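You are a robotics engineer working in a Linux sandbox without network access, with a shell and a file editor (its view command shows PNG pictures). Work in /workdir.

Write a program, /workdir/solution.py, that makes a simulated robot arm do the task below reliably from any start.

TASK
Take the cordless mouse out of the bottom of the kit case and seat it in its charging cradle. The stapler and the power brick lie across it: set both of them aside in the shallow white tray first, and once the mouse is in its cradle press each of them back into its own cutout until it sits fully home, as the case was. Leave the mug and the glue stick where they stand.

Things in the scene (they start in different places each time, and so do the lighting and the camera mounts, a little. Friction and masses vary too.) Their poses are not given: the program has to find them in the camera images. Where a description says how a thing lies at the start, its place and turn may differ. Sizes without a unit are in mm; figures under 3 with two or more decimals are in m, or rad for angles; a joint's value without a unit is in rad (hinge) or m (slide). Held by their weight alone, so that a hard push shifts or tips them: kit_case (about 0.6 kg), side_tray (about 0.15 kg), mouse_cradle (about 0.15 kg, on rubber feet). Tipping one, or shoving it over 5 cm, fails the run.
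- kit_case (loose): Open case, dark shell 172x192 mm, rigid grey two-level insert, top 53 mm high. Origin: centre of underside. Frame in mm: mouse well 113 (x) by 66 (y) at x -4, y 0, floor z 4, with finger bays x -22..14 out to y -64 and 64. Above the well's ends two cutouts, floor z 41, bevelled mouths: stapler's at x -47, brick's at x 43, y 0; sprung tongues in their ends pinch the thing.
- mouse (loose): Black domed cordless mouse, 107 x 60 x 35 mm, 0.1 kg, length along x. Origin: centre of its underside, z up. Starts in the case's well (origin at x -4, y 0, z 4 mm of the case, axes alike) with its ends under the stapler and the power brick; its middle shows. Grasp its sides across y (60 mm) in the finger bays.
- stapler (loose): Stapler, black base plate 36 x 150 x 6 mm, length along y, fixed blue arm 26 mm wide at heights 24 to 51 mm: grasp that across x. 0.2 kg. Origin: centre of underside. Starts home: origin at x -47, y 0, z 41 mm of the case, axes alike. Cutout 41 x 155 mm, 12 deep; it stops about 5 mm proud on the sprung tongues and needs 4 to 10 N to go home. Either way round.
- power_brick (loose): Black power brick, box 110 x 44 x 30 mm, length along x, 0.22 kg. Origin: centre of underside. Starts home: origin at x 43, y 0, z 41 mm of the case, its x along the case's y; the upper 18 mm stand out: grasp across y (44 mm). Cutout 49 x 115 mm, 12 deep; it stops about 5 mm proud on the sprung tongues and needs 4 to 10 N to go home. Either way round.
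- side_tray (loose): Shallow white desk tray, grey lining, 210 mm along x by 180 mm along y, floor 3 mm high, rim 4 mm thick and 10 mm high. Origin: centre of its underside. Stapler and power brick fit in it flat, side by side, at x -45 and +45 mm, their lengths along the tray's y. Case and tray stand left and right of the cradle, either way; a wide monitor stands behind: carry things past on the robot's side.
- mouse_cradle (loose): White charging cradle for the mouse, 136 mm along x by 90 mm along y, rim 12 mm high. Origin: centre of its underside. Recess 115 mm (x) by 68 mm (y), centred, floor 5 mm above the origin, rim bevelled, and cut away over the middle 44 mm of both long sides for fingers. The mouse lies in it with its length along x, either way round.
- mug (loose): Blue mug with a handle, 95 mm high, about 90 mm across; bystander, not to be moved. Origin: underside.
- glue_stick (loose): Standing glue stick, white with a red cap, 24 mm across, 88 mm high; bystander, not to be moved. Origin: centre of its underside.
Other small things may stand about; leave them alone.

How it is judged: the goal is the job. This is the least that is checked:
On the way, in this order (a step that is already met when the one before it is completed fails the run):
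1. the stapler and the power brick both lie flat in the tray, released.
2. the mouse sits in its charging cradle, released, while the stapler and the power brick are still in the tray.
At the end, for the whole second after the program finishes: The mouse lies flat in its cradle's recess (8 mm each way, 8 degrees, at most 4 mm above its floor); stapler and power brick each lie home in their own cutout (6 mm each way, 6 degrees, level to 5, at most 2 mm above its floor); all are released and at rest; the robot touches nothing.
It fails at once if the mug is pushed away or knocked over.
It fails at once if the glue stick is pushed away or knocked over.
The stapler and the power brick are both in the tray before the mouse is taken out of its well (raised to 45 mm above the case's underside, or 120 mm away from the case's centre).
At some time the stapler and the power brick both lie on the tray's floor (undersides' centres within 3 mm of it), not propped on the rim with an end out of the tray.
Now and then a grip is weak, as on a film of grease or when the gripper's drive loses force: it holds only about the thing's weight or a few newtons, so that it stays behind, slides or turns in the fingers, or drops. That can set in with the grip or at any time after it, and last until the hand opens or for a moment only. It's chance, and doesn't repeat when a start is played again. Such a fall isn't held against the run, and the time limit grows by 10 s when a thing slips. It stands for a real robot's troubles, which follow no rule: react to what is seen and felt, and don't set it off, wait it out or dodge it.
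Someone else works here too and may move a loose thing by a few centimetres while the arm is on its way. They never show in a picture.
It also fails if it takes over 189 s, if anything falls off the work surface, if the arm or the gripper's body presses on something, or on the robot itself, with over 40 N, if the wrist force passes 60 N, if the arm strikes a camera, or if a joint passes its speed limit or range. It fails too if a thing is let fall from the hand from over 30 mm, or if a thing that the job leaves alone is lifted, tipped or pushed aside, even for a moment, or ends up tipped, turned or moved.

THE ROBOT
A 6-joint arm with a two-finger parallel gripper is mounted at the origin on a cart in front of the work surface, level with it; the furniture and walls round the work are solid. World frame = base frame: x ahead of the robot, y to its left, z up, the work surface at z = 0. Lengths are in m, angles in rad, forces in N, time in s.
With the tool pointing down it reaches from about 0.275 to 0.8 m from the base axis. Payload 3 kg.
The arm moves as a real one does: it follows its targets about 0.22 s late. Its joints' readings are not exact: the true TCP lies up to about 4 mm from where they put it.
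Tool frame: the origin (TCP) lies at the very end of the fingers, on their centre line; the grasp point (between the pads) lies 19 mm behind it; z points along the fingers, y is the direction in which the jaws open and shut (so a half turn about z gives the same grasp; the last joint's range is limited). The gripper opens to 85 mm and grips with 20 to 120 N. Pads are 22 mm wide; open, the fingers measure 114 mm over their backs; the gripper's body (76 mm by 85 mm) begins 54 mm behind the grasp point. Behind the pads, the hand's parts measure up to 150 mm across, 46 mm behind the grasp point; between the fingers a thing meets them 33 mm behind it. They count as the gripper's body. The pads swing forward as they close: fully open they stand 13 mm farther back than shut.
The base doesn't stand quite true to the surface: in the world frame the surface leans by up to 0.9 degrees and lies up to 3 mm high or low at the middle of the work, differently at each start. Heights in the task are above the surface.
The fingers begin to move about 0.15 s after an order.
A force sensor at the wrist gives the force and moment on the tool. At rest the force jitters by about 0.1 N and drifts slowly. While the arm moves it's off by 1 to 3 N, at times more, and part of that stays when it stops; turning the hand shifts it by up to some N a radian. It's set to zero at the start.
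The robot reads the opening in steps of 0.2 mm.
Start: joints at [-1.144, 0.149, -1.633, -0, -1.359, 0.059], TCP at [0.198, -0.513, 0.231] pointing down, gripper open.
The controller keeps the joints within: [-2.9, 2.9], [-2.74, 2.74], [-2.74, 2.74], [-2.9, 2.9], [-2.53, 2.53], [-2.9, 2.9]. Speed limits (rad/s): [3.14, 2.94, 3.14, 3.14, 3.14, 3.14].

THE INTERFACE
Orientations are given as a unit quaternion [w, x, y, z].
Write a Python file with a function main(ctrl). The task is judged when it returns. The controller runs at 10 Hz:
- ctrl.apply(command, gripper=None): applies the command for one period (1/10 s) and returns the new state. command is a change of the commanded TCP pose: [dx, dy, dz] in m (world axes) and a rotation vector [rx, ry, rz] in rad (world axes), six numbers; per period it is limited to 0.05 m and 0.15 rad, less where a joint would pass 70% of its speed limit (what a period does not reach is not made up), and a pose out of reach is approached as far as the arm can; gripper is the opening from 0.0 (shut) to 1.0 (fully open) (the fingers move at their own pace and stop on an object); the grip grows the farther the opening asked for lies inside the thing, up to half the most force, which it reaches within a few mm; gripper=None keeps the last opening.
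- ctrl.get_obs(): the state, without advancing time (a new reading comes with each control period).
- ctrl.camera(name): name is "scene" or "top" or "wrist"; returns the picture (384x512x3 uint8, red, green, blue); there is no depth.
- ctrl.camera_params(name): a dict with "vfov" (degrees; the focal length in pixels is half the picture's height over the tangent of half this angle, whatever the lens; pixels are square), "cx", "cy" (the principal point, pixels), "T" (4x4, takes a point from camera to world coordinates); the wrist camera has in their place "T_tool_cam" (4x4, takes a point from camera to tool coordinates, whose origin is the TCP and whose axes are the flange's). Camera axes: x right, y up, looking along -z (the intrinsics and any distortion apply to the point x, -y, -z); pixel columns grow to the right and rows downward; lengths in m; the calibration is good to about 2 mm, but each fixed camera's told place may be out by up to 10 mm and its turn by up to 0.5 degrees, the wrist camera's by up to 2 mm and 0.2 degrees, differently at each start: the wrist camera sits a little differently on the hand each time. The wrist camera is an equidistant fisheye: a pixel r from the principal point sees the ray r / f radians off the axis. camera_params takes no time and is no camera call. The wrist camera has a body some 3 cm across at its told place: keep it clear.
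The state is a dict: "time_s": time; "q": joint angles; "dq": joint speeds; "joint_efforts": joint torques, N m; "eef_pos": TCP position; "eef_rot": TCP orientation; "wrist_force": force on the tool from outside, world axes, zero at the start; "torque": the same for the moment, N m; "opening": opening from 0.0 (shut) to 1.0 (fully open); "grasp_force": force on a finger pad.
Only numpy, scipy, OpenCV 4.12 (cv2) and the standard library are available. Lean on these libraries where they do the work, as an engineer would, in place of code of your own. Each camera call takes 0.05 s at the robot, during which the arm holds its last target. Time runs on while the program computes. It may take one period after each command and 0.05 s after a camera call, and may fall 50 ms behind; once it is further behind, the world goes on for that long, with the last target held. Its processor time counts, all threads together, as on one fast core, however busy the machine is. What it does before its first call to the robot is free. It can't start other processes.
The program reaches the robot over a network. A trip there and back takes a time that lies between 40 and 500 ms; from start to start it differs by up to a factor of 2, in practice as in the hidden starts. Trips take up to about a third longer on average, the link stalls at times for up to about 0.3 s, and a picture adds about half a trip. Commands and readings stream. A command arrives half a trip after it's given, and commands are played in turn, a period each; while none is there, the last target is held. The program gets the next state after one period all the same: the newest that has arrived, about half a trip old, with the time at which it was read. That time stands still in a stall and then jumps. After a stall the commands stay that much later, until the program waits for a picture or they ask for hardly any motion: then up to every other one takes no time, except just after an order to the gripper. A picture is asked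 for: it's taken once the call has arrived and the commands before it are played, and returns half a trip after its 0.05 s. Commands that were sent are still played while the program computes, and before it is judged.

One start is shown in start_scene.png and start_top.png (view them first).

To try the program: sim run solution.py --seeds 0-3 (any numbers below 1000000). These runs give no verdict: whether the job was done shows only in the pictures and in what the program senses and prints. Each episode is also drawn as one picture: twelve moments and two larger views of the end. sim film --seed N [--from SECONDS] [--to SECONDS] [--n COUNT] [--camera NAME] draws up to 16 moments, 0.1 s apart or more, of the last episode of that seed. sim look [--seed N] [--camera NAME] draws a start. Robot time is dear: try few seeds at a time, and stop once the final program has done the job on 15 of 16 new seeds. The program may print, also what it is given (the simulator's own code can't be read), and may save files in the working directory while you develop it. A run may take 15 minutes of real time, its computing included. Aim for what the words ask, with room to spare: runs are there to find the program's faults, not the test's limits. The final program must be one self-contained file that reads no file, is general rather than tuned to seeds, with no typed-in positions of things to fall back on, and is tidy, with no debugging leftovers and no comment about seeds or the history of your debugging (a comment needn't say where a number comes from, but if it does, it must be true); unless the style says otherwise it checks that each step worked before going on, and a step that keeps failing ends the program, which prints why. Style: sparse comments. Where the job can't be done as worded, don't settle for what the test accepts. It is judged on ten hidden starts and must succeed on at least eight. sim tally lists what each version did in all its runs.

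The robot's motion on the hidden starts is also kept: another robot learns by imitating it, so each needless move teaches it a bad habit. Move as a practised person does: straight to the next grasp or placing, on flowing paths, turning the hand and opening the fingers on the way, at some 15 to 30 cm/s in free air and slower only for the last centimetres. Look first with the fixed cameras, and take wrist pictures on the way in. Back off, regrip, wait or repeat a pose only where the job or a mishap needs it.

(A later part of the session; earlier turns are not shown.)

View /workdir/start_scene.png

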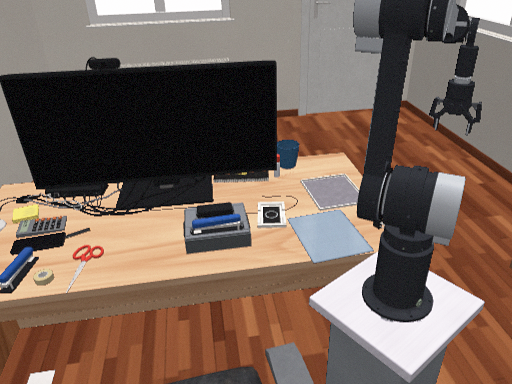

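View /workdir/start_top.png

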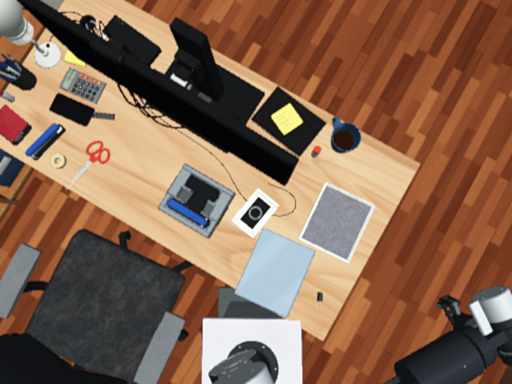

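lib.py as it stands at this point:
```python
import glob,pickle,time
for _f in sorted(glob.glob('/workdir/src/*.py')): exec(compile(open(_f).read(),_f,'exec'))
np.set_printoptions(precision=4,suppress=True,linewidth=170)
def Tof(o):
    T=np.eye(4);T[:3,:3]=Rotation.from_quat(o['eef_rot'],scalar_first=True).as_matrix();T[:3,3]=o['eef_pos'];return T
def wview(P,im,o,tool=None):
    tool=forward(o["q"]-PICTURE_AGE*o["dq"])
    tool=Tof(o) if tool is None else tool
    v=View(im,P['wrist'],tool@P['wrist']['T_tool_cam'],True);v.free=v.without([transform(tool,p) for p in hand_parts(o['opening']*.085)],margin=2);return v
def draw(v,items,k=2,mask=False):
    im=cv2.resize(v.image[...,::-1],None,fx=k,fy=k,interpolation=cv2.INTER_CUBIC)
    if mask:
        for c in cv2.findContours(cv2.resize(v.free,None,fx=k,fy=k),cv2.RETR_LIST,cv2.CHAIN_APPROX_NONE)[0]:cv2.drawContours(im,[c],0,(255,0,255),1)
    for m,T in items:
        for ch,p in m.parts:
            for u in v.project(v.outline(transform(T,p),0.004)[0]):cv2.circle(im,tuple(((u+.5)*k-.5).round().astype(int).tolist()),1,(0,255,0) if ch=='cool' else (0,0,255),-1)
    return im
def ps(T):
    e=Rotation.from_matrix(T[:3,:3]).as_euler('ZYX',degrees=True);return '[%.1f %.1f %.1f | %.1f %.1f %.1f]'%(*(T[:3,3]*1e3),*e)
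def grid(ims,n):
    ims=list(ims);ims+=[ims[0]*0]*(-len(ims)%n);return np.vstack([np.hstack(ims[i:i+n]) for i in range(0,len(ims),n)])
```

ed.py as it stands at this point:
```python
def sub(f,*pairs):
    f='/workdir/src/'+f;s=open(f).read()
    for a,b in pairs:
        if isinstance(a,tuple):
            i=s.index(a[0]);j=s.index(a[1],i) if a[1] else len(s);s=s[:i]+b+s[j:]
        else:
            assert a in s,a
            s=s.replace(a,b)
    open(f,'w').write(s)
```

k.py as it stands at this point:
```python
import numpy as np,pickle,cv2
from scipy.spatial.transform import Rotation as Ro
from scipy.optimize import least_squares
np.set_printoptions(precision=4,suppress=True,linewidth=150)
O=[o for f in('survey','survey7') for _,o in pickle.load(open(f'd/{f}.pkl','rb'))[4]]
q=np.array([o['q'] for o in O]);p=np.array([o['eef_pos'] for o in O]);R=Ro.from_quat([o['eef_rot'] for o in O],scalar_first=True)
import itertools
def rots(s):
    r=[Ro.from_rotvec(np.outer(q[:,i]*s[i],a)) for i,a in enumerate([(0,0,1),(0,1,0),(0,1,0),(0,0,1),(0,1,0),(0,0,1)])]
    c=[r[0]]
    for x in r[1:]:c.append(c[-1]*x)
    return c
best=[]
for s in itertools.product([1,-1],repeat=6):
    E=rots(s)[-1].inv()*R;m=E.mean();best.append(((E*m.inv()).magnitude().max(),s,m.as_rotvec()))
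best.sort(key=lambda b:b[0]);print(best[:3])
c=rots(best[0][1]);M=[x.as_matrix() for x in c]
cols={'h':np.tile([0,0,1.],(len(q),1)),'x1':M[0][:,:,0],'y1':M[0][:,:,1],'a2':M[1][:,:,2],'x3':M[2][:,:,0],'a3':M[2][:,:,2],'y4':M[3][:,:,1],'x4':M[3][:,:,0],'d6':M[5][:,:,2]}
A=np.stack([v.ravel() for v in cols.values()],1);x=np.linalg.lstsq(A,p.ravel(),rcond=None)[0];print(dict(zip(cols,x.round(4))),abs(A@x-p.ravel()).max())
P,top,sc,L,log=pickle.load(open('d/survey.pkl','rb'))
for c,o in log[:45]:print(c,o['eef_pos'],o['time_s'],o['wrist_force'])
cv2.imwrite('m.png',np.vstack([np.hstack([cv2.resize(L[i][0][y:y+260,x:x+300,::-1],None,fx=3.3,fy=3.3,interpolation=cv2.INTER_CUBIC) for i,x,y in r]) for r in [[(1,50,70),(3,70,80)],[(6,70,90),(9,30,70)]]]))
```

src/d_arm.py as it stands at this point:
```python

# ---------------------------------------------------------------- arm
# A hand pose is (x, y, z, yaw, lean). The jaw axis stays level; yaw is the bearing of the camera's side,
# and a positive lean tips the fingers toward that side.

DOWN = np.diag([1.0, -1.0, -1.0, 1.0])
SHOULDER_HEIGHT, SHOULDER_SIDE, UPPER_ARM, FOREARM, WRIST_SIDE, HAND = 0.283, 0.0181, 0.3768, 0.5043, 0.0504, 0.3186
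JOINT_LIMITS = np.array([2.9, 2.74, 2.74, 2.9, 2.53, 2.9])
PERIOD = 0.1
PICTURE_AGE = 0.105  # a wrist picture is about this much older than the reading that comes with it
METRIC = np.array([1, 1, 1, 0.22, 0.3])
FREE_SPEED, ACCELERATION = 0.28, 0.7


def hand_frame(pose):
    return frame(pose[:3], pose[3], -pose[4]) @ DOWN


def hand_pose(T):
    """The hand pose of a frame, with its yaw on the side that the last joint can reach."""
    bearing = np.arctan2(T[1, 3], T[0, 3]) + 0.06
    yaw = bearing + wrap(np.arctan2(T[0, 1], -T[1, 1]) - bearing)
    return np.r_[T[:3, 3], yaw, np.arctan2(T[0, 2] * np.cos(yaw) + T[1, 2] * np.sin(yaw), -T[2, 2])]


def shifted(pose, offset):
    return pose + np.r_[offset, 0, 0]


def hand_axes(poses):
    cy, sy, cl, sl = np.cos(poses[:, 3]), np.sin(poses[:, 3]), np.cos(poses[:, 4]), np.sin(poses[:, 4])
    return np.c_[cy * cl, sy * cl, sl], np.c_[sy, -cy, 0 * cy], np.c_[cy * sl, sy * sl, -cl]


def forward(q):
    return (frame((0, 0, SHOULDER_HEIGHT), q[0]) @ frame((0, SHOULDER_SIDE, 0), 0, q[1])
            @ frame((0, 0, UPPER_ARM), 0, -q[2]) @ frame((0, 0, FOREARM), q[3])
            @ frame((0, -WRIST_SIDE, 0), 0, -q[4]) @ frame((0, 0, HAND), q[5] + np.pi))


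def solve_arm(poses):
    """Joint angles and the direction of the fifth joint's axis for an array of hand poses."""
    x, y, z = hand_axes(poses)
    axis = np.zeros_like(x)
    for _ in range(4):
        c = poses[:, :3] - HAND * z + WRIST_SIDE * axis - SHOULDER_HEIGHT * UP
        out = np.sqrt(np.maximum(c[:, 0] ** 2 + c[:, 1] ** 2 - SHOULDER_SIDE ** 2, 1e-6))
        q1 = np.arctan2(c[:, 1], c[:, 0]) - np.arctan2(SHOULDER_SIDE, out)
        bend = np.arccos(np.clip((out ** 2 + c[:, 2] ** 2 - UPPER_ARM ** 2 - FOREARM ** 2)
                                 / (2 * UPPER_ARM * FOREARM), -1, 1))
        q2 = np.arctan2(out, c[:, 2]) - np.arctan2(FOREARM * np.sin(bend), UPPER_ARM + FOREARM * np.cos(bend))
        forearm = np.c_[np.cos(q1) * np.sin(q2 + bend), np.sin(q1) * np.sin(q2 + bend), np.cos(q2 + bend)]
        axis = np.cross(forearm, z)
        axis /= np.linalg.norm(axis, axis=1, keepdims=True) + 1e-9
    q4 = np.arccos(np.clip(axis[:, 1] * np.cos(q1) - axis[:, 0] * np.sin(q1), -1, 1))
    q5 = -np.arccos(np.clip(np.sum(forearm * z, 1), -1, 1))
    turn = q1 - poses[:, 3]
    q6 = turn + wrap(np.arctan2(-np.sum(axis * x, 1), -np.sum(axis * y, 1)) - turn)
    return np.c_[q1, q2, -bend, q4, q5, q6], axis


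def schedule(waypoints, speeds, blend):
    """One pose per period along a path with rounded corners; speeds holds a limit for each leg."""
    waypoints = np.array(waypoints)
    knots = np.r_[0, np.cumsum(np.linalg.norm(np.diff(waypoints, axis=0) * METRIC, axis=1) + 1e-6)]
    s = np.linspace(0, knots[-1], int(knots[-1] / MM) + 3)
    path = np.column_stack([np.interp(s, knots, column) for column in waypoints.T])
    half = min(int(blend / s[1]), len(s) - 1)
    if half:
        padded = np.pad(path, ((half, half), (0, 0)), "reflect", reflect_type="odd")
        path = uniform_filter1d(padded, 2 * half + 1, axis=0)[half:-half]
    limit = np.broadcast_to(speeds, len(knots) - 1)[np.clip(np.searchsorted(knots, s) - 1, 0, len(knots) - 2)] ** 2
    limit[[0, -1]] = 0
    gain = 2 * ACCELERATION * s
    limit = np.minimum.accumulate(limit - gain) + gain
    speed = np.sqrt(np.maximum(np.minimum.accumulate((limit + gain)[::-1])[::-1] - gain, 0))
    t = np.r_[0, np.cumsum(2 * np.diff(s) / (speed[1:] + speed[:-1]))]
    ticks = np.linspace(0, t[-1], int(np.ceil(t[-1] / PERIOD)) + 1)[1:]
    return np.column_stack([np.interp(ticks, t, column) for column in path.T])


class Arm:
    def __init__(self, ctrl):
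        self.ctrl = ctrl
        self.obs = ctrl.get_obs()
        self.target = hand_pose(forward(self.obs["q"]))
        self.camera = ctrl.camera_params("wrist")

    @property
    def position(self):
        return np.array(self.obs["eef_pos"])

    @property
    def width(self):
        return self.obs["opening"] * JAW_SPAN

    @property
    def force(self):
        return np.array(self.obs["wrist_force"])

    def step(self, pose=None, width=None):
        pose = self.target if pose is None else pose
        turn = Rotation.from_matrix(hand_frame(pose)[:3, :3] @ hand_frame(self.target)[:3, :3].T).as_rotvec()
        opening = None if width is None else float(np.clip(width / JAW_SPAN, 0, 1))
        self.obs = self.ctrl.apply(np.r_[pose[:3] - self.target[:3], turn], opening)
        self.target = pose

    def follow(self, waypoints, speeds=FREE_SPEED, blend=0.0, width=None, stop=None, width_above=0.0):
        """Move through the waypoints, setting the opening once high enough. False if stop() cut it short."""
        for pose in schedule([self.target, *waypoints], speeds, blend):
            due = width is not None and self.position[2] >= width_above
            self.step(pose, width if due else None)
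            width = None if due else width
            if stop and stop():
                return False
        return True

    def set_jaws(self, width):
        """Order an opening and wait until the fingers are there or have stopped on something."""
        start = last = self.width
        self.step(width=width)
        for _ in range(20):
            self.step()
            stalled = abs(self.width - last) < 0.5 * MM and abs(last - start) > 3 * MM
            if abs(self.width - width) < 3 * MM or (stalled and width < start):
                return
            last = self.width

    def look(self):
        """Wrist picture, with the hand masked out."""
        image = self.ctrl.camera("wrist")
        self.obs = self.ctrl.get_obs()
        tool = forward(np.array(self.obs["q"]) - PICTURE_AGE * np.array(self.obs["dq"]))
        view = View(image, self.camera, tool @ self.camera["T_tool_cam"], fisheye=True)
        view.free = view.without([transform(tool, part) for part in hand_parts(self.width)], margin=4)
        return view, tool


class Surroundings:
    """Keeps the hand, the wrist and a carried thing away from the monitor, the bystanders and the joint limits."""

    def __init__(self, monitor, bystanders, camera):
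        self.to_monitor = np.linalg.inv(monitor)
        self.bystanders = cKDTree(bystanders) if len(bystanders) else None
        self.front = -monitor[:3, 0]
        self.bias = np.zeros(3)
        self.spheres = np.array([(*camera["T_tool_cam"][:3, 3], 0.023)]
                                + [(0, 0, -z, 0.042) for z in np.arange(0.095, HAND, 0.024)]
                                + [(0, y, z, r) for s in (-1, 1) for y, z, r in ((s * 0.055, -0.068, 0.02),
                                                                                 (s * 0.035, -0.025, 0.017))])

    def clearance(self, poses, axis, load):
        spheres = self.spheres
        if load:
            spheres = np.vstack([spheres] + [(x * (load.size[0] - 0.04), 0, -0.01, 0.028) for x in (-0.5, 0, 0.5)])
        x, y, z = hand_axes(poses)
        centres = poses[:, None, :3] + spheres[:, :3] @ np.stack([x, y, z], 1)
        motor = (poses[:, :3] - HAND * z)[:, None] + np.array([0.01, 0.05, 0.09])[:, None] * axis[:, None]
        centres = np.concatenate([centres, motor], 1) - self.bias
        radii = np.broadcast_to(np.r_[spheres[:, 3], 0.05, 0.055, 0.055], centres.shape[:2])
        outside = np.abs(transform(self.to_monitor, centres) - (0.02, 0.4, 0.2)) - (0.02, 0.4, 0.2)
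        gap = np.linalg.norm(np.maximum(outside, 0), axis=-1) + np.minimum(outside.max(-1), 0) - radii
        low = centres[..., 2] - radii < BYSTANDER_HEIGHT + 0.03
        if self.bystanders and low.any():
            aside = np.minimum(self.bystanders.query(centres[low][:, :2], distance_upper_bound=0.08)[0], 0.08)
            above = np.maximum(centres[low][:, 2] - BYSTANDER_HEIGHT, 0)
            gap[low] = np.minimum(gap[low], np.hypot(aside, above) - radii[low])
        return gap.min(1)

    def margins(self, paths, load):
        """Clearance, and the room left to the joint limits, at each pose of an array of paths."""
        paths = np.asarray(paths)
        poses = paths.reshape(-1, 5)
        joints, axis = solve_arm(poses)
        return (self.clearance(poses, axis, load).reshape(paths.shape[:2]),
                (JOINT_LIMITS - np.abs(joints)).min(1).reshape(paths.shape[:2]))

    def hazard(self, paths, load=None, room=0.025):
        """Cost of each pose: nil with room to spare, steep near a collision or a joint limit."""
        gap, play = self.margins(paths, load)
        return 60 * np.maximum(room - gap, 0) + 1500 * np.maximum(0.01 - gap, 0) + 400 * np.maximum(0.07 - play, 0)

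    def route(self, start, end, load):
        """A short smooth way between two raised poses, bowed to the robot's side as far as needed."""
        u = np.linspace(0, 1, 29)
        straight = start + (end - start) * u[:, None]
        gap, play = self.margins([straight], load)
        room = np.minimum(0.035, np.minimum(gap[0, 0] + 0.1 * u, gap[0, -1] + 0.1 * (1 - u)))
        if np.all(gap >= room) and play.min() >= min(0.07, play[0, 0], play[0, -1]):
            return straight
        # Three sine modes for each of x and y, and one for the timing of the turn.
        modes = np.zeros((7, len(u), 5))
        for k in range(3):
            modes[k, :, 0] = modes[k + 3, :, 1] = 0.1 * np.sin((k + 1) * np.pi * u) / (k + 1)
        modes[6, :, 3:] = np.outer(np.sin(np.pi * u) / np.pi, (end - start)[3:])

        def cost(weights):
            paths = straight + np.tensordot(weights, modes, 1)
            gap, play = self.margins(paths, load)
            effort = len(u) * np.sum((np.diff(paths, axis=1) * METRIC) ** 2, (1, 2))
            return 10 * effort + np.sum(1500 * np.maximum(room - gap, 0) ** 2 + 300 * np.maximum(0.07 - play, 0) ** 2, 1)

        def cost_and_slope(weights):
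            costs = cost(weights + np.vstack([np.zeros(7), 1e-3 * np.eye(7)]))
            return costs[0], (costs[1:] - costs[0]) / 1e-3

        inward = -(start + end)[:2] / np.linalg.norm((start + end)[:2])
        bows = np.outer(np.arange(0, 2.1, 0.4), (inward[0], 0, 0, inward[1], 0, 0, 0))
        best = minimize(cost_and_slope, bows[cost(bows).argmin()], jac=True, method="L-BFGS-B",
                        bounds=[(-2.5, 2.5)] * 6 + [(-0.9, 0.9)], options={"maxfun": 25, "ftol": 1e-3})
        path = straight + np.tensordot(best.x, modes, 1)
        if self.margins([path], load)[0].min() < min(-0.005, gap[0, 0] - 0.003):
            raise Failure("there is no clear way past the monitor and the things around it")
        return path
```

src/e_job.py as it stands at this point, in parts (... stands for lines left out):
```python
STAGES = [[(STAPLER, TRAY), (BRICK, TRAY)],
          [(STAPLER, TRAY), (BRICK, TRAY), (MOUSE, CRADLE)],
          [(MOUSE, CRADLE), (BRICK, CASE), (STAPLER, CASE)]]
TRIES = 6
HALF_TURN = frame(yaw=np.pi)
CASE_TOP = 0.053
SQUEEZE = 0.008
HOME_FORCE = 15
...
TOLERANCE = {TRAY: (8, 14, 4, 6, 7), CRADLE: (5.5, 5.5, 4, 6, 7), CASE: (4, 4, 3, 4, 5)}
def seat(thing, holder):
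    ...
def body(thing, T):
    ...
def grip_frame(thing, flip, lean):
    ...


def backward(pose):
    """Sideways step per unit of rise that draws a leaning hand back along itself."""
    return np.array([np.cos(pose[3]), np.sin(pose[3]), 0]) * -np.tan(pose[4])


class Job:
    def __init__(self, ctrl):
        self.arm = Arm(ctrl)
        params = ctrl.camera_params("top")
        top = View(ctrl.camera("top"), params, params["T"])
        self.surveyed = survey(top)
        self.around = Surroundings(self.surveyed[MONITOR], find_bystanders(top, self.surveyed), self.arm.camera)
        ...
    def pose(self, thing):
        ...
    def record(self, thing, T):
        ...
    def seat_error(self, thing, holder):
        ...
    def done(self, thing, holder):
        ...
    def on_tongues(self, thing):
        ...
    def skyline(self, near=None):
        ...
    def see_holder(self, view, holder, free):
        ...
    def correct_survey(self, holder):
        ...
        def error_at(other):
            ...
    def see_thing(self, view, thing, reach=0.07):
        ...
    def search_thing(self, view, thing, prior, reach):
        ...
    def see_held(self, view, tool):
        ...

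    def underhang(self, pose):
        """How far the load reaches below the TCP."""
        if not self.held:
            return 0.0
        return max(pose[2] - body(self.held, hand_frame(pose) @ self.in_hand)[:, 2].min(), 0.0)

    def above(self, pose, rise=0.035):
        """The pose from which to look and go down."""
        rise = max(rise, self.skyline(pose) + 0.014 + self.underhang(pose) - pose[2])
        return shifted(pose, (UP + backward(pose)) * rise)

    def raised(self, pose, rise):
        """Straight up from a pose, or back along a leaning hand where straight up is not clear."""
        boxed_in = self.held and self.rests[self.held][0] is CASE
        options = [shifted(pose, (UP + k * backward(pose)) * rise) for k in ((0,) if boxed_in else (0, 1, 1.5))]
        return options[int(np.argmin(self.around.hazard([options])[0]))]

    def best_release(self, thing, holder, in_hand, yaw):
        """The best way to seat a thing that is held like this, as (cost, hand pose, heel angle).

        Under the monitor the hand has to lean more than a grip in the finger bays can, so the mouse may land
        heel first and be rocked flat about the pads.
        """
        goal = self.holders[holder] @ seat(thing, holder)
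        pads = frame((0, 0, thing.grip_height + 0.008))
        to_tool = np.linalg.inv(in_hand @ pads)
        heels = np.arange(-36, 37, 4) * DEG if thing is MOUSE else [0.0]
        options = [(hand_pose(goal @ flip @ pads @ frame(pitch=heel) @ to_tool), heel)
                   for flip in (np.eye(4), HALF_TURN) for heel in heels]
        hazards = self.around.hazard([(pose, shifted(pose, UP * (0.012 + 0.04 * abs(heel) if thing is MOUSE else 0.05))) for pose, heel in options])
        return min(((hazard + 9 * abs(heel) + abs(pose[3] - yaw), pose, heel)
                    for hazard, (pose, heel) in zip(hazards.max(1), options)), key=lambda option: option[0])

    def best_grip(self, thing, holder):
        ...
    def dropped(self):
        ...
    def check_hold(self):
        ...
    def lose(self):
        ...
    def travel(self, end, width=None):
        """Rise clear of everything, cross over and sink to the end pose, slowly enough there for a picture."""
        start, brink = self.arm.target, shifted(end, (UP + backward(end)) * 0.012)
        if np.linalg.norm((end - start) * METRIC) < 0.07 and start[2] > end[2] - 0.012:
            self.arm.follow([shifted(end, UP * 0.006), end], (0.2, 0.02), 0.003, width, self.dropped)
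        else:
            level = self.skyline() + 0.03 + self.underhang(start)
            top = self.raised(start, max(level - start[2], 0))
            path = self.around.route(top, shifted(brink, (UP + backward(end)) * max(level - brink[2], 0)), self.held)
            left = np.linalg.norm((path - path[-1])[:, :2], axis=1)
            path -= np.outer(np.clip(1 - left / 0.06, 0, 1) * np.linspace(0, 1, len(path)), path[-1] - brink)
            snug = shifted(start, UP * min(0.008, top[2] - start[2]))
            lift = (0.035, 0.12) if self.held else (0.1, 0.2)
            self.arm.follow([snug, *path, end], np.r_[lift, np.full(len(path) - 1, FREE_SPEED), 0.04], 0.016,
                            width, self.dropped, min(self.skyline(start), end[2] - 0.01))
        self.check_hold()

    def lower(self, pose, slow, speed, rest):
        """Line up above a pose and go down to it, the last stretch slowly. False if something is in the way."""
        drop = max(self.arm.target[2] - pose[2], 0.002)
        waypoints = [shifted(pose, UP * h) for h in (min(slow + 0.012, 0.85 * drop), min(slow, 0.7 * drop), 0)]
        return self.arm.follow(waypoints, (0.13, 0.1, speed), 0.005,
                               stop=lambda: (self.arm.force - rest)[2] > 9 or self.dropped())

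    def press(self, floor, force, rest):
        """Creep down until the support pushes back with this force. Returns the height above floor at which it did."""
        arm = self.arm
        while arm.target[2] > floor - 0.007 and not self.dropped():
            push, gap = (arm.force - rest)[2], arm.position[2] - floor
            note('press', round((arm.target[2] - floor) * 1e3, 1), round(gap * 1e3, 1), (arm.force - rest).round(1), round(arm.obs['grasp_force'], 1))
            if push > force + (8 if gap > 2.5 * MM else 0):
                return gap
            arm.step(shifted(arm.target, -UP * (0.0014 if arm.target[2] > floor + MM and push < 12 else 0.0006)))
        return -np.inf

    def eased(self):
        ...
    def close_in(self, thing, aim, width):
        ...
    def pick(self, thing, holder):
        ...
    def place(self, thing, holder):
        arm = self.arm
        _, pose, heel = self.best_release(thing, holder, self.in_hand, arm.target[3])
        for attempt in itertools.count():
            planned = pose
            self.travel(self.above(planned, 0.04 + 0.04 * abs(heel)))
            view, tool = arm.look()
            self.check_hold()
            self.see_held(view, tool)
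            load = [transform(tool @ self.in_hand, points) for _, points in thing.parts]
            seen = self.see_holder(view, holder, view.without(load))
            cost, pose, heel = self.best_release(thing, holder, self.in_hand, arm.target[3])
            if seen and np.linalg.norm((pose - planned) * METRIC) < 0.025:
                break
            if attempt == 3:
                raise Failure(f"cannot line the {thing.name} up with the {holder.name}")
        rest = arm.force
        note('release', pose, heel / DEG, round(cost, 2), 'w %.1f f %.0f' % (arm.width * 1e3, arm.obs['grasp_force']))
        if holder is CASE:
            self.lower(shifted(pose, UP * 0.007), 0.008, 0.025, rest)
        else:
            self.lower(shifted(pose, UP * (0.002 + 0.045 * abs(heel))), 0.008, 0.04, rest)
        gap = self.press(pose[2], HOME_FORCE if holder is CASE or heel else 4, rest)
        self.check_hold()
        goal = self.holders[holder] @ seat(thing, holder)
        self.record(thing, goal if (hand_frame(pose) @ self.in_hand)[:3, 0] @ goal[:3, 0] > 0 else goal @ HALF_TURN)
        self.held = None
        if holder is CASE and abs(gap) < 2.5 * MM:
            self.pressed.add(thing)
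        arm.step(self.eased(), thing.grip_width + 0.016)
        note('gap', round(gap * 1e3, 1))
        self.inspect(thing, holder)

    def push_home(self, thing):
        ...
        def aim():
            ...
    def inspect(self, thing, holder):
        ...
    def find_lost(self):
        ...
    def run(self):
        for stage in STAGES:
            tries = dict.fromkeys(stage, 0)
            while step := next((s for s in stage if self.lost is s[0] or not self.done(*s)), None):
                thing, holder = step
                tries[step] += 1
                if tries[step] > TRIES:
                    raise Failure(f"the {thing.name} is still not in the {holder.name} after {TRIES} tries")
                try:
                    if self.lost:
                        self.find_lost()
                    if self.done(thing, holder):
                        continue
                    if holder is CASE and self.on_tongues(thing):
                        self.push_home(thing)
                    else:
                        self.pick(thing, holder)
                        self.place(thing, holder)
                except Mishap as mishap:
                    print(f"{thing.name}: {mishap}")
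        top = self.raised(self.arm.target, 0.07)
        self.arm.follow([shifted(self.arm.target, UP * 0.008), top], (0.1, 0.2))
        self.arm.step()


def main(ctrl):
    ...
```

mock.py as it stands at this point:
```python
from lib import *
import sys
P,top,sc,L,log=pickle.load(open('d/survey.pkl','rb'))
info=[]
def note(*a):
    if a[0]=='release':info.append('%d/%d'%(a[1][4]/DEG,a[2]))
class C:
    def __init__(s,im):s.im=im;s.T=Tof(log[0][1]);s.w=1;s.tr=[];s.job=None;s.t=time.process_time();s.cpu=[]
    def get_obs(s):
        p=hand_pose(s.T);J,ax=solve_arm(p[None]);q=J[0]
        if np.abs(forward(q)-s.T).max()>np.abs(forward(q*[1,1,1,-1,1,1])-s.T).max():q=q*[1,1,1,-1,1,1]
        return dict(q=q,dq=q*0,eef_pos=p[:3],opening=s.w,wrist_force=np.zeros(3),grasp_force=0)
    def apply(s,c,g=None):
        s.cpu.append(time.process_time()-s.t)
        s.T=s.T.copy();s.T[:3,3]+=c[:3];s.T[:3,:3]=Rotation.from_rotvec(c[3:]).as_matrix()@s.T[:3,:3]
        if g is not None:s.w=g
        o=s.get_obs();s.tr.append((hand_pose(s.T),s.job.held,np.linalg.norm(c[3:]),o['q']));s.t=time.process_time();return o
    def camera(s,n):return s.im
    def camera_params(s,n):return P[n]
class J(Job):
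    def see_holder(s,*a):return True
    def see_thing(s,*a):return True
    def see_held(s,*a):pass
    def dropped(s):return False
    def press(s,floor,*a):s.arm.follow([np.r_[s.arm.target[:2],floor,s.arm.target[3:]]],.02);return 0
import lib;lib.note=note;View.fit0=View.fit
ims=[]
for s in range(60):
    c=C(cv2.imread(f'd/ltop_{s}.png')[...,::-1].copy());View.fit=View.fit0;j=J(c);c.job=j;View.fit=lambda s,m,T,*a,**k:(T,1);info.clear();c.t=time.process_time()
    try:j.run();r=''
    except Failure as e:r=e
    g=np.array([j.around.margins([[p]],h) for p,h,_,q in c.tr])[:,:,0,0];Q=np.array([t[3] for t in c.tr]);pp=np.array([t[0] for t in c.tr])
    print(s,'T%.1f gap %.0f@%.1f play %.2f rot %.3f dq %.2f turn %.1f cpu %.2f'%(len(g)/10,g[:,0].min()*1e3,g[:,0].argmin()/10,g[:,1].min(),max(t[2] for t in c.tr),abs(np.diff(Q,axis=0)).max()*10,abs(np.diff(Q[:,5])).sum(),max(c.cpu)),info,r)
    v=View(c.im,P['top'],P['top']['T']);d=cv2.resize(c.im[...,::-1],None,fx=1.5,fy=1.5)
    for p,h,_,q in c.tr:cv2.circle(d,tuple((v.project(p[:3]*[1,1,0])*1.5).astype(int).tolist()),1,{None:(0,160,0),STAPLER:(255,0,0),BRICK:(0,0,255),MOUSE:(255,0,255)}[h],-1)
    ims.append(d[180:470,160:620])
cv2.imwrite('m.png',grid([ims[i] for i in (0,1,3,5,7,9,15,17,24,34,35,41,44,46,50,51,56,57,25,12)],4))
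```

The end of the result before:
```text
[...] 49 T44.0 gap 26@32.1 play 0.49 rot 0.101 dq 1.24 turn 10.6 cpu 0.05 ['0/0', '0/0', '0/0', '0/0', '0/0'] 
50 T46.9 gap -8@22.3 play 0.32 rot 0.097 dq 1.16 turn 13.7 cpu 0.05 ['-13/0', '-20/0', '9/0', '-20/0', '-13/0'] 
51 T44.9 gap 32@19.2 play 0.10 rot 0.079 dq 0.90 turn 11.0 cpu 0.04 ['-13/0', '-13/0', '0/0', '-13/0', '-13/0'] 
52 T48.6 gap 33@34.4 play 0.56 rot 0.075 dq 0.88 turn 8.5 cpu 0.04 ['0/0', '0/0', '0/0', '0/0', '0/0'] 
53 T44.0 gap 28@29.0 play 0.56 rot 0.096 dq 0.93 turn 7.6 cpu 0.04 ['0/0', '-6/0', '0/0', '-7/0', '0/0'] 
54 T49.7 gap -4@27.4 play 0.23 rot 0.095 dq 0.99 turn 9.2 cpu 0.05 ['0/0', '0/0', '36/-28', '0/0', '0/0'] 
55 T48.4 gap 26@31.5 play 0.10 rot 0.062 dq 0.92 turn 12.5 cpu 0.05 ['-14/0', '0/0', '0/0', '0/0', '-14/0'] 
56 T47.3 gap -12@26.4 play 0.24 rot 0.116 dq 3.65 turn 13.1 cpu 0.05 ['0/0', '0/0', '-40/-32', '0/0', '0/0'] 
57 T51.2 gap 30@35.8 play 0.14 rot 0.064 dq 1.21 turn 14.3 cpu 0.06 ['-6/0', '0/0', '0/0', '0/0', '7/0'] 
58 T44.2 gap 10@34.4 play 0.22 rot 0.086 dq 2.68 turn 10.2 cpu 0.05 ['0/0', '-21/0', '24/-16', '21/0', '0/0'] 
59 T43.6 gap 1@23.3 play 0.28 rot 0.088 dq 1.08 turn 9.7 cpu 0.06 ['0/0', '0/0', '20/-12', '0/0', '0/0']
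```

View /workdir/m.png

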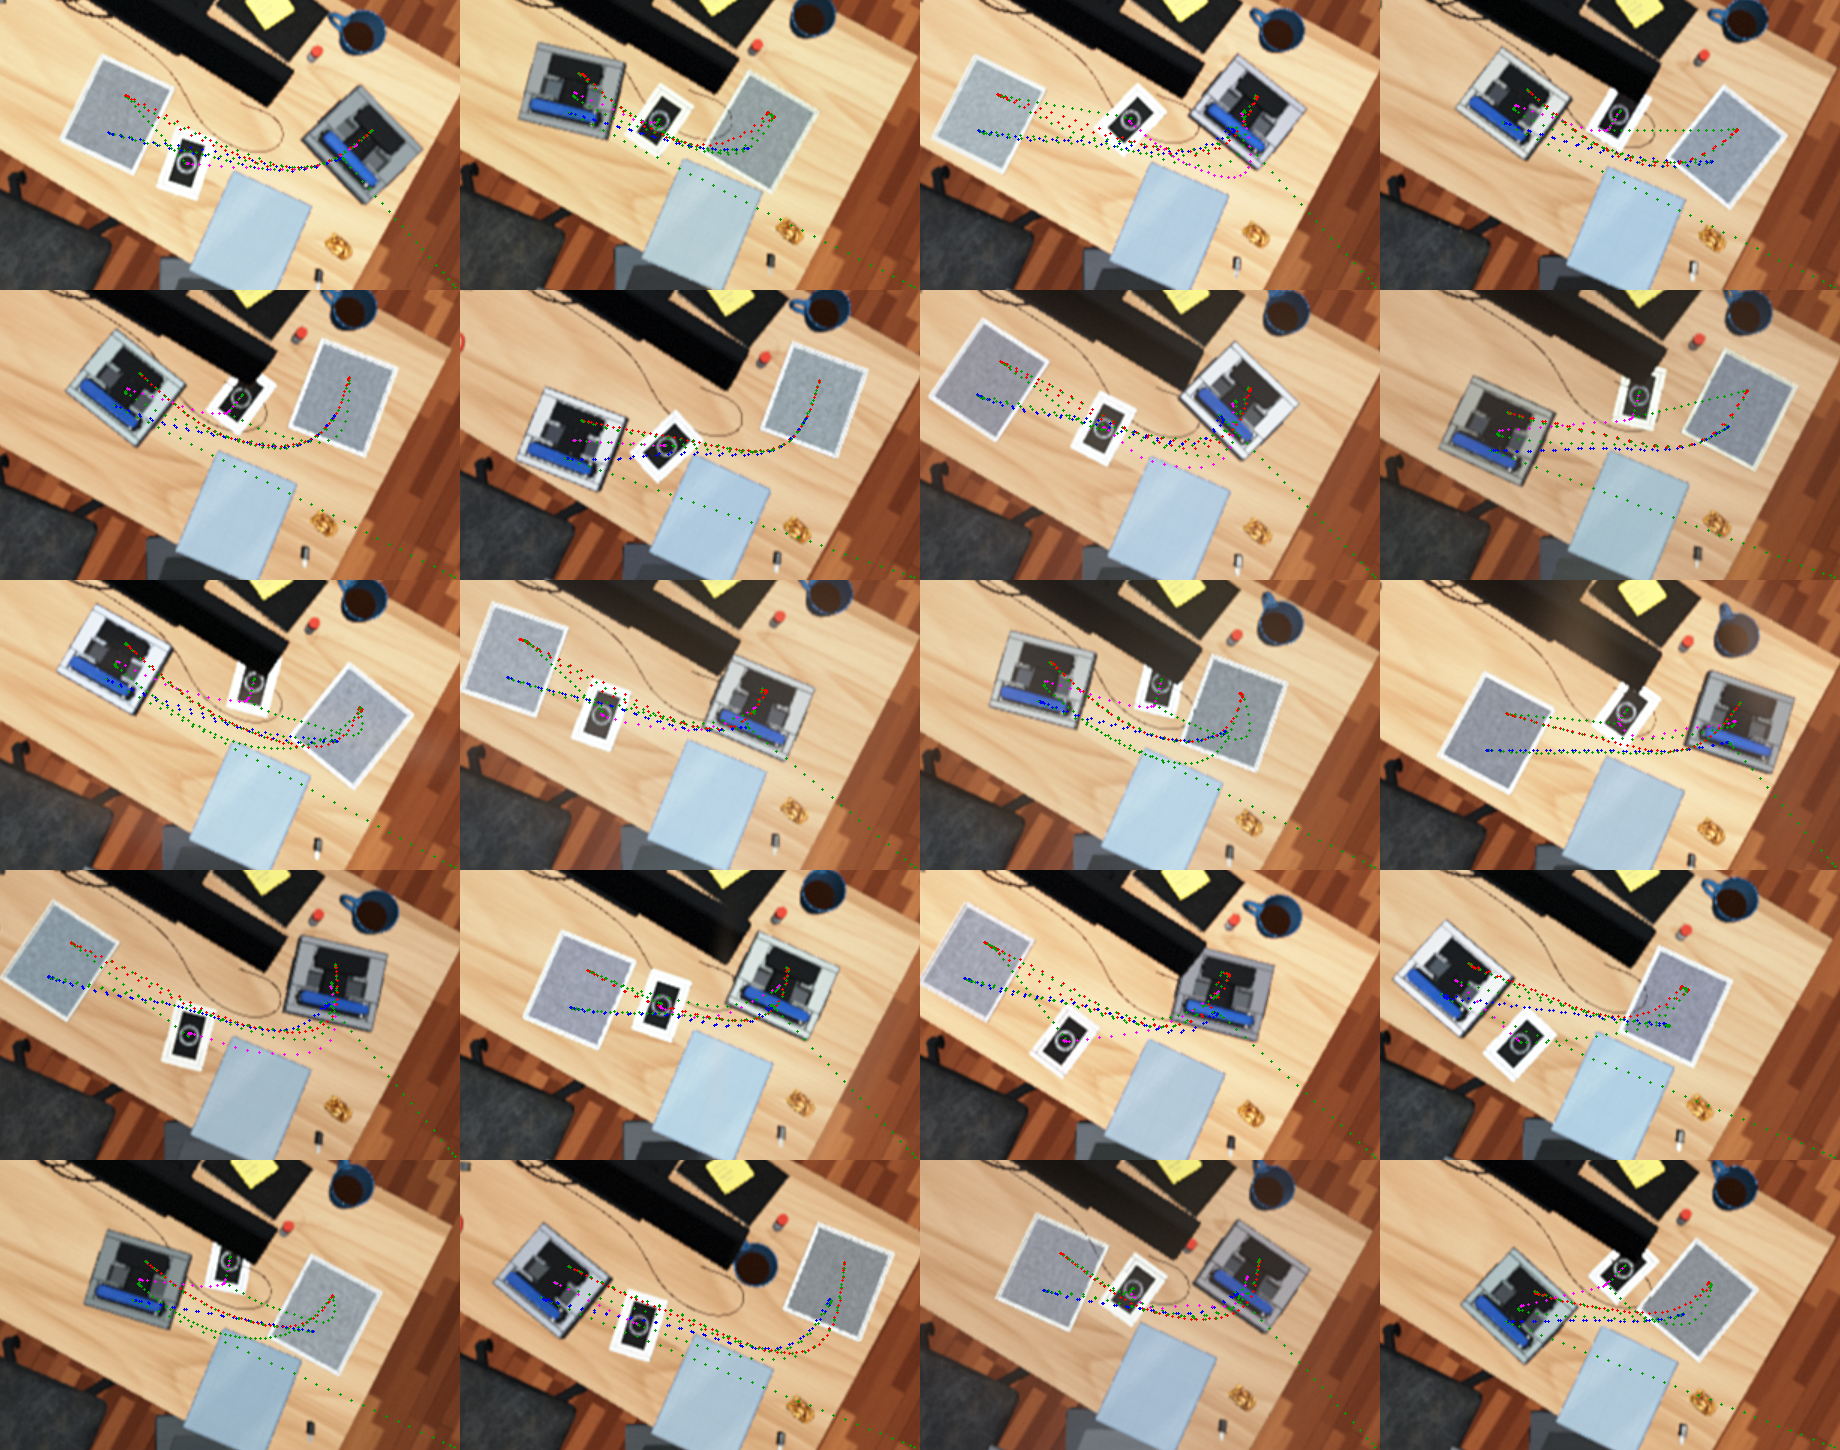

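```bash
cd /workdir; cat > t8.py <<'E'
from lib import *
P,top,sc,L,log=pickle.load(open('d/survey.pkl','rb'))
im=cv2.imread('pics/film_2_0.png')[675:,600:]
p=dict(P['top']);p['cx']=299.5;p['cy']=224.5
v=View(im[...,::-1].copy(),p,p['T'])
S=survey(View(top,P['top'],P['top']['T']))
T,q=v.fit(TRAY,S[TRAY],(20,20,.01,.01,.01,3),reaches=(14,8,4,3));off=T[:3,3]-np.array([.5628,.2189,0.0]);print(off,q)
o=L[-1][1];h=hand_pose(Tof(o))[None];J,ax=solve_arm(h);z=hand_axes(h)[2][0];w=h[0,:3]-HAND*z+off;ax=ax[0]
a=np.linspace(0,6.28,24);ring=np.outer(np.cos(a),z)+np.outer(np.sin(a),np.cross(z,ax))
d=cv2.resize(im,None,fx=6,fy=6,interpolation=cv2.INTER_CUBIC)
for l in(0,.122):
    for u in v.project(w+l*ax+.04*ring):cv2.circle(d,tuple(((u+.5)*6).astype(int).tolist()),2,(0,255,0),-1)
cv2.imwrite('m2.png',d[1100:2000,500:1500])
E
python3 t8.py
python3 - <<'E'
from ed import sub
sub('d_arm.py',
(("        self.spheres = np.array","        outside = "),'''        # Spheres (x, y, z, radius) round the hand in the tool frame, and round the wrist motor along its axis.
        self.hand = np.array([(*camera["T_tool_cam"][:3, 3], 0.023), (0, 0, -0.082, 0.03)]
                             + [(0, 0, -z, 0.04) for z in np.arange(0.102, HAND, 0.022)]
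                             + [(0, s * y, z, r) for s in (-1, 1) for y, z, r in ((0.055, -0.068, 0.02),
                                                                                  (0.035, -0.025, 0.017))])
        self.motor = np.array([(x, 0, 0, 0.048) for x in (0, 0.04, 0.075)]
                              + [(0.11, 0.028 * np.cos(a), 0.028 * np.sin(a), 0.018) for a in np.arange(8) * 45 * DEG])

    def clearance(self, poses, axis, load):
        hand = self.hand if load is None else np.vstack([self.hand, load])
        x, y, z = hand_axes(poses)
        centres = np.concatenate([
            poses[:, None, :3] + hand[:, :3] @ np.stack([x, y, z], 1),
            (poses[:, :3] - HAND * z)[:, None] + self.motor[:, :3] @ np.stack([axis, np.cross(z, axis), z], 1)], 1)
        centres -= self.bias
        radii = np.broadcast_to(np.r_[hand[:, 3], self.motor[:, 3]], centres.shape[:2])
'''),
("and the room left to the joint limits, at each pose of an array of paths","and the play left to a joint limit or a straight wrist, at each pose of an array of paths"),
('''        return (self.clearance(poses, axis, load).reshape(paths.shape[:2]),
                (JOINT_LIMITS - np.abs(joints)).min(1).reshape(paths.shape[:2]))
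''','''        play = np.minimum((JOINT_LIMITS - np.abs(joints)).min(1), np.abs(joints[:, 4]) - 0.4)
        return self.clearance(poses, axis, load).reshape(paths.shape[:2]), play.reshape(paths.shape[:2])
'''))
sub('e_job.py',
(("    def above(","    def best_release("),'''    def load(self):
        """Spheres round the held thing, in the tool frame."""
        if not self.held:
            return None
        length, _, height = self.held.size
        centres = np.array([(x * (length - height) / 2, 0, height / 2) for x in (-1, -0.5, 0, 0.5, 1)])
        return np.c_[transform(self.in_hand, centres), np.full(5, height / 2 + 0.004)]

    def above(self, pose, rise=0.035):
        """The pose from which to look and go down."""
        return self.raised(pose, max(rise, self.skyline(pose) + 0.014 + self.underhang(pose) - pose[2]))

    def raised(self, pose, rise):
        """Straight up from a pose, or slanting the way the hand leans where straight up is not clear."""
        back = backward(pose) / abs(np.tan(pose[4])) if abs(pose[4]) > 0.1 else self.around.front
        slants = np.arange(0, 1.6, 0.25)
        paths = [[shifted(pose, (UP + k * back) * rise * u) for u in (0.4, 0.7, 1)] for k in slants]
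        return paths[np.argmin(self.around.hazard(paths, self.load()).mean(1) + 0.4 * slants)][-1]

'''),
("(pose, shifted(pose, UP * (0.012 + 0.04 * abs(heel) if thing is MOUSE else 0.05)))","(pose, shifted(pose, landing(pose, heel) * (0.01 + 0.04 * abs(heel) if thing is MOUSE else 0.04)))"),
("hazard + 9 * abs(heel)","hazard + 14 * abs(heel)"),
("class Job:",'''def landing(pose, heel):
    """The way back up from a release, per unit of height: slanted, so that a heel rocks without sliding."""
    return UP + backward(np.r_[pose[:4], np.copysign(heel, pose[4])])


class Job:'''),
("start, brink = self.arm.target, shifted(end, (UP + backward(end)) * 0.012)","start, brink = self.arm.target, self.raised(end, 0.012)"),
('''            top = self.raised(start, max(level - start[2], 0))
            path = self.around.route(top, shifted(brink, (UP + backward(end)) * max(level - brink[2], 0)), self.held)
''','''            rise = max(level - start[2], 0)
            boxed_in = self.held and self.rests[self.held][0] is CASE
            top = shifted(start, UP * rise) if boxed_in else self.raised(start, rise)
            path = self.around.route(top, self.raised(brink, max(level - brink[2], 0)), self.load())
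'''),
("snug = shifted(start, UP * min(0.008, top[2] - start[2]))","snug = shifted(start, UP * min(0.008, rise)) if self.held else start + (top - start) * 0.1"),
("def lower(self, pose, slow, speed, rest):","def lower(self, pose, slow, speed, rest, way=UP):"),
("[shifted(pose, UP * h) for h in (min(slow + 0.012","[shifted(pose, way * h) for h in (min(slow + 0.012"),
("def press(self, floor, force, rest):","def press(self, floor, force, rest, way=UP):"),
("arm.step(shifted(arm.target, -UP * (0.0014","arm.step(shifted(arm.target, -way * (0.0014"),
(("        if holder is CASE:\n            self.lower","        self.check_hold()\n        goal"),'''        way = landing(pose, heel)
        if holder is CASE:
            self.lower(shifted(pose, UP * 0.007), 0.008, 0.025, rest)
        else:
            self.lower(shifted(pose, way * (0.002 + 0.04 * abs(heel))), 0.004, 0.04, rest, way)
        gap = self.press(pose[2], HOME_FORCE if holder is CASE or heel else 4, rest, way)
'''),
("        self.arm.follow([shifted(self.arm.target, UP * 0.008), top], (0.1, 0.2))","        self.arm.follow([self.arm.target + (top - self.arm.target) * 0.1, top], (0.1, 0.2))"))
E
sed -i 's/s.job.held,np.linalg/s.job.load(),np.linalg/; s/{None:(0,160,0).*}\[h\]/(0,160,0) if h is None else (0,0,255)/; s/def press(s,floor,\*a):s.arm.follow(\[np.r_\[s.arm.target\[:2\],floor,s.arm.target\[3:\]\]\],.02)/def press(s,floor,f,r,way=UP):s.arm.follow([shifted(s.arm.target,way*(floor-s.arm.target[2]))],.02)/' mock.py; OMP_NUM_THREADS=1 python3 mock.py
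```

View /workdir/m2.png

```text
[ 0.0101 -0.0032 -0.    ] 0.8277153558052435
0 T45.2 gap 32@31.8 play 0.42 rot 0.106 dq 1.11 turn 8.7 cpu 0.05 ['0/0', '0/0', '0/0', '0/0', '0/0'] 
1 T43.6 gap 16@24.9 play 0.38 rot 0.101 dq 0.86 turn 6.4 cpu 0.06 ['0/0', '-6/0', '9/0', '-7/0', '0/0'] 
2 T46.9 gap 31@13.9 play 0.10 rot 0.111 dq 1.09 turn 11.9 cpu 0.05 ['-6/0', '0/0', '0/0', '0/0', '0/0'] 
3 T48.4 gap 19@23.7 play 0.32 rot 0.113 dq 1.02 turn 12.7 cpu 0.05 ['-6/0', '-6/0', '-9/0', '7/0', '7/0'] 
4 T47.2 gap 29@27.9 play 0.13 rot 0.116 dq 1.30 turn 14.0 cpu 0.05 ['0/0', '0/0', '0/0', '0/0', '0/0'] 
5 T46.7 gap 12@12.4 play 0.21 rot 0.114 dq 0.99 turn 12.1 cpu 0.05 ['0/0', '0/0', '-16/-8', '0/0', '0/0'] 
6 T43.3 gap 19@24.5 play 0.20 rot 0.106 dq 1.30 turn 11.6 cpu 0.04 ['0/0', '0/0', '13/-4', '0/0', '0/0'] 
7 T48.4 gap 11@28.7 play 0.19 rot 0.108 dq 1.01 turn 13.1 cpu 0.05 ['0/0', '0/0', '-20/-12', '0/0', '0/0'] 
8 T43.9 gap 32@31.0 play 0.21 rot 0.105 dq 1.33 turn 14.0 cpu 0.04 ['0/0', '0/0', '9/0', '0/0', '0/0'] 
9 T46.3 gap 26@18.2 play 0.39 rot 0.069 dq 1.01 turn 9.2 cpu 0.06 ['0/0', '0/0', '0/0', '0/0', '0/0'] 
10 T48.7 gap 30@38.4 play 0.33 rot 0.102 dq 1.17 turn 10.2 cpu 0.05 ['0/0', '0/0', '9/0', '0/0', '0/0'] 
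11 T47.4 gap 31@32.8 play 0.28 rot 0.079 dq 0.99 turn 10.0 cpu 0.05 ['0/0', '0/0', '0/0', '0/0', '0/0'] 
12 T43.6 gap 9@23.5 play 0.10 rot 0.099 dq 1.10 turn 9.3 cpu 0.06 ['0/0', '0/0', '40/-32', '0/0', '0/0'] 
13 T43.9 gap 11@23.7 play 0.22 rot 0.094 dq 1.03 turn 9.4 cpu 0.04 ['0/0', '0/0', '8/0', '0/0', '0/0'] 
14 T49.4 gap 31@17.0 play 0.49 rot 0.076 dq 1.24 turn 10.7 cpu 0.06 ['0/0', '0/0', '0/0', '0/0', '0/0'] 
15 T47.6 gap 4@24.3 play 0.29 rot 0.095 dq 1.05 turn 10.3 cpu 0.05 ['-14/0', '-7/0', '-8/0', '6/0', '13/0'] 
16 T46.3 gap 11@26.4 play 0.20 rot 0.079 dq 0.99 turn 10.3 cpu 0.06 ['0/0', '0/0', '13/-4', '0/0', '0/0'] 
17 T46.7 gap -9@27.1 play 0.08 rot 0.089 dq 2.03 turn 10.7 cpu 0.05 ['0/0', '0/0', '20/-12', '0/0', '0/0'] 
18 T49.1 gap 31@34.2 play 0.49 rot 0.069 dq 1.21 turn 10.3 cpu 0.05 ['0/0', '0/0', '0/0', '0/0', '0/0'] 
19 T46.3 gap 5@27.4 play 0.09 rot 0.123 dq 1.24 turn 13.9 cpu 0.06 ['-7/0', '0/0', '-24/16', '0/0', '0/0'] 
20 T49.9 gap 4@39.1 play 0.25 rot 0.110 dq 1.16 turn 12.9 cpu 0.06 ['0/0', '6/0', '-16/-8', '-6/0', '0/0'] 
21 T46.1 gap 20@23.1 play 0.09 rot 0.076 dq 1.07 turn 10.9 cpu 0.06 ['-6/0', '-6/0', '8/0', '7/0', '7/0'] 
22 T48.8 gap 15@27.8 play 0.25 rot 0.075 dq 0.99 turn 10.1 cpu 0.05 ['0/0', '0/0', '13/-4', '0/0', '0/0'] 
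23 T47.1 gap 23@21.3 play 0.08 rot 0.097 dq 1.13 turn 11.5 cpu 0.05 ['-7/0', '0/0', '0/0', '0/0', '-7/0'] 
24 T50.1 gap -3@29.7 play 0.08 rot 0.110 dq 1.05 turn 12.8 cpu 0.05 ['0/0', '7/0', '-20/-12', '-7/0', '0/0'] 
25 T43.1 gap 15@24.3 play 0.30 rot 0.108 dq 1.19 turn 9.4 cpu 0.06 ['-6/0', '0/0', '13/-4', '0/0', '-6/0'] 
26 T48.3 gap 2@28.8 play 0.07 rot 0.116 dq 1.25 turn 13.8 cpu 0.06 ['0/0', '0/0', '-24/16', '0/0', '0/0'] 
27 T47.3 gap 21@27.4 play 0.10 rot 0.116 dq 1.35 turn 14.3 cpu 0.06 ['-7/0', '0/0', '0/0', '0/0', '0/0'] 
28 T46.0 gap 31@10.5 play 0.47 rot 0.106 dq 1.13 turn 8.3 cpu 0.05 ['0/0', '0/0', '0/0', '0/0', '0/0'] 
29 T42.4 gap 31@12.6 play 0.24 rot 0.104 dq 1.21 turn 10.1 cpu 0.05 ['0/0', '0/0', '0/0', '0/0', '0/0'] 
30 T45.3 gap 20@22.8 play 0.08 rot 0.080 dq 1.14 turn 12.5 cpu 0.05 ['0/0', '-6/0', '0/0', '6/0', '0/0'] 
31 T48.7 gap 31@20.3 play 0.14 rot 0.070 dq 1.20 turn 11.3 cpu 0.06 ['0/0', '0/0', '0/0', '0/0', '0/0'] 
32 T51.3 gap 10@30.5 play 0.09 rot 0.111 dq 1.46 turn 15.3 cpu 0.05 ['-7/0', '0/0', '-12/4', '0/0', '0/0'] 
33 T47.2 gap 17@25.8 play 0.17 rot 0.095 dq 1.00 turn 11.0 cpu 0.05 ['0/0', '0/0', '8/0', '0/0', '0/0'] 
34 T45.9 gap 29@20.2 play 0.34 rot 0.102 dq 1.06 turn 11.1 cpu 0.06 ['0/0', '-14/0', '9/0', '-13/0', '0/0'] 
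35 T46.8 gap -7@28.0 play 0.08 rot 0.115 dq 1.08 turn 11.4 cpu 0.06 ['-6/0', '-6/0', '-20/-12', '7/0', '7/0'] 
36 T47.4 gap 30@33.7 play 0.31 rot 0.087 dq 1.09 turn 11.8 cpu 0.05 ['0/0', '0/0', '0/0', '0/0', '0/0'] 
37 T45.7 gap 11@26.3 play 0.37 rot 0.122 dq 1.44 turn 10.4 cpu 0.06 ['0/0', '0/0', '-8/0', '0/0', '0/0'] 
38 T46.6 gap 12@23.5 play 0.25 rot 0.086 dq 1.19 turn 12.3 cpu 0.05 ['-6/0', '-6/0', '13/-4', '7/0', '7/0'] 
39 T44.0 gap 10@32.7 play 0.31 rot 0.094 dq 0.95 turn 8.5 cpu 0.05 ['0/0', '-6/0', '8/0', '-6/0', '0/0'] 
40 T44.8 gap 14@25.2 play 0.23 rot 0.102 dq 1.19 turn 10.4 cpu 0.04 ['0/0', '0/0', '12/-4', '0/0', '0/0'] 
41 T45.9 gap 13@25.8 play 0.29 rot 0.113 dq 1.32 turn 15.0 cpu 0.05 ['0/0', '0/0', '-8/0', '0/0', '0/0'] 
42 T46.1 gap 31@10.6 play 0.29 rot 0.104 dq 1.29 turn 12.7 cpu 0.05 ['0/0', '0/0', '9/0', '0/0', '0/0'] 
43 T48.2 gap 31@38.0 play 0.15 rot 0.098 dq 1.19 turn 14.6 cpu 0.05 ['0/0', '0/0', '0/0', '0/0', '0/0'] 
44 T48.9 gap 12@37.0 play 0.15 rot 0.079 dq 1.28 turn 13.7 cpu 0.05 ['0/0', '0/0', '9/0', '0/0', '0/0'] 
45 T48.4 gap 29@27.5 play 0.20 rot 0.116 dq 1.25 turn 15.9 cpu 0.05 ['0/0', '0/0', '0/0', '0/0', '0/0'] 
46 T43.1 gap 2@21.7 play 0.33 rot 0.108 dq 1.27 turn 10.4 cpu 0.05 ['-7/0', '-7/0', '9/0', '6/0', '6/0'] 
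47 T44.6 gap 31@13.3 play 0.47 rot 0.105 dq 1.33 turn 9.2 cpu 0.06 ['-7/0', '0/0', '-9/0', '0/0', '-7/0'] 
48 T44.8 gap 31@10.0 play 0.30 rot 0.105 dq 1.18 turn 12.8 cpu 0.05 ['0/0', '0/0', '0/0', '0/0', '0/0'] 
49 T43.8 gap 31@9.9 play 0.48 rot 0.101 dq 1.24 turn 10.5 cpu 0.05 ['0/0', '0/0', '0/0', '0/0', '0/0'] 
50 T46.9 gap 2@22.4 play 0.32 rot 0.094 dq 1.29 turn 13.8 cpu 0.06 ['-13/0', '-13/0', '9/0', '-13/0', '-13/0'] 
51 T44.8 gap 23@29.2 play 0.10 rot 0.077 dq 0.89 turn 11.2 cpu 0.05 ['-13/0', '-6/0', '0/0', '-6/0', '-13/0'] 
52 T48.2 gap 31@20.4 play 0.47 rot 0.074 dq 0.87 turn 8.4 cpu 0.05 ['0/0', '0/0', '0/0', '0/0', '0/0'] 
53 T43.8 gap 29@24.9 play 0.50 rot 0.096 dq 0.93 turn 7.6 cpu 0.05 ['0/0', '-6/0', '0/0', '-7/0', '0/0'] 
54 T49.6 gap 12@29.4 play 0.20 rot 0.112 dq 1.19 turn 11.6 cpu 0.07 ['0/0', '0/0', '-20/12', '0/0', '0/0'] 
55 T47.6 gap 26@30.9 play 0.10 rot 0.065 dq 0.92 turn 12.5 cpu 0.05 ['-14/0', '0/0', '0/0', '0/0', '-14/0'] 
56 T45.9 gap -5@27.2 play 0.08 rot 0.116 dq 1.08 turn 10.9 cpu 0.05 ['0/0', '0/0', '-20/-12', '0/0', '0/0'] 
57 T51.1 gap 22@10.6 play 0.09 rot 0.064 dq 1.17 turn 13.8 cpu 0.07 ['0/0', '0/0', '0/0', '0/0', '0/0'] 
58 T45.6 gap 10@35.7 play 0.11 rot 0.115 dq 1.08 turn 12.3 cpu 0.06 ['0/0', '-21/0', '-8/0', '21/0', '0/0'] 
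59 T43.3 gap 2@23.0 play 0.24 rot 0.085 dq 1.08 turn 9.9 cpu 0.06 ['0/0', '0/0', '16/-8', '0/0', '0/0']
```

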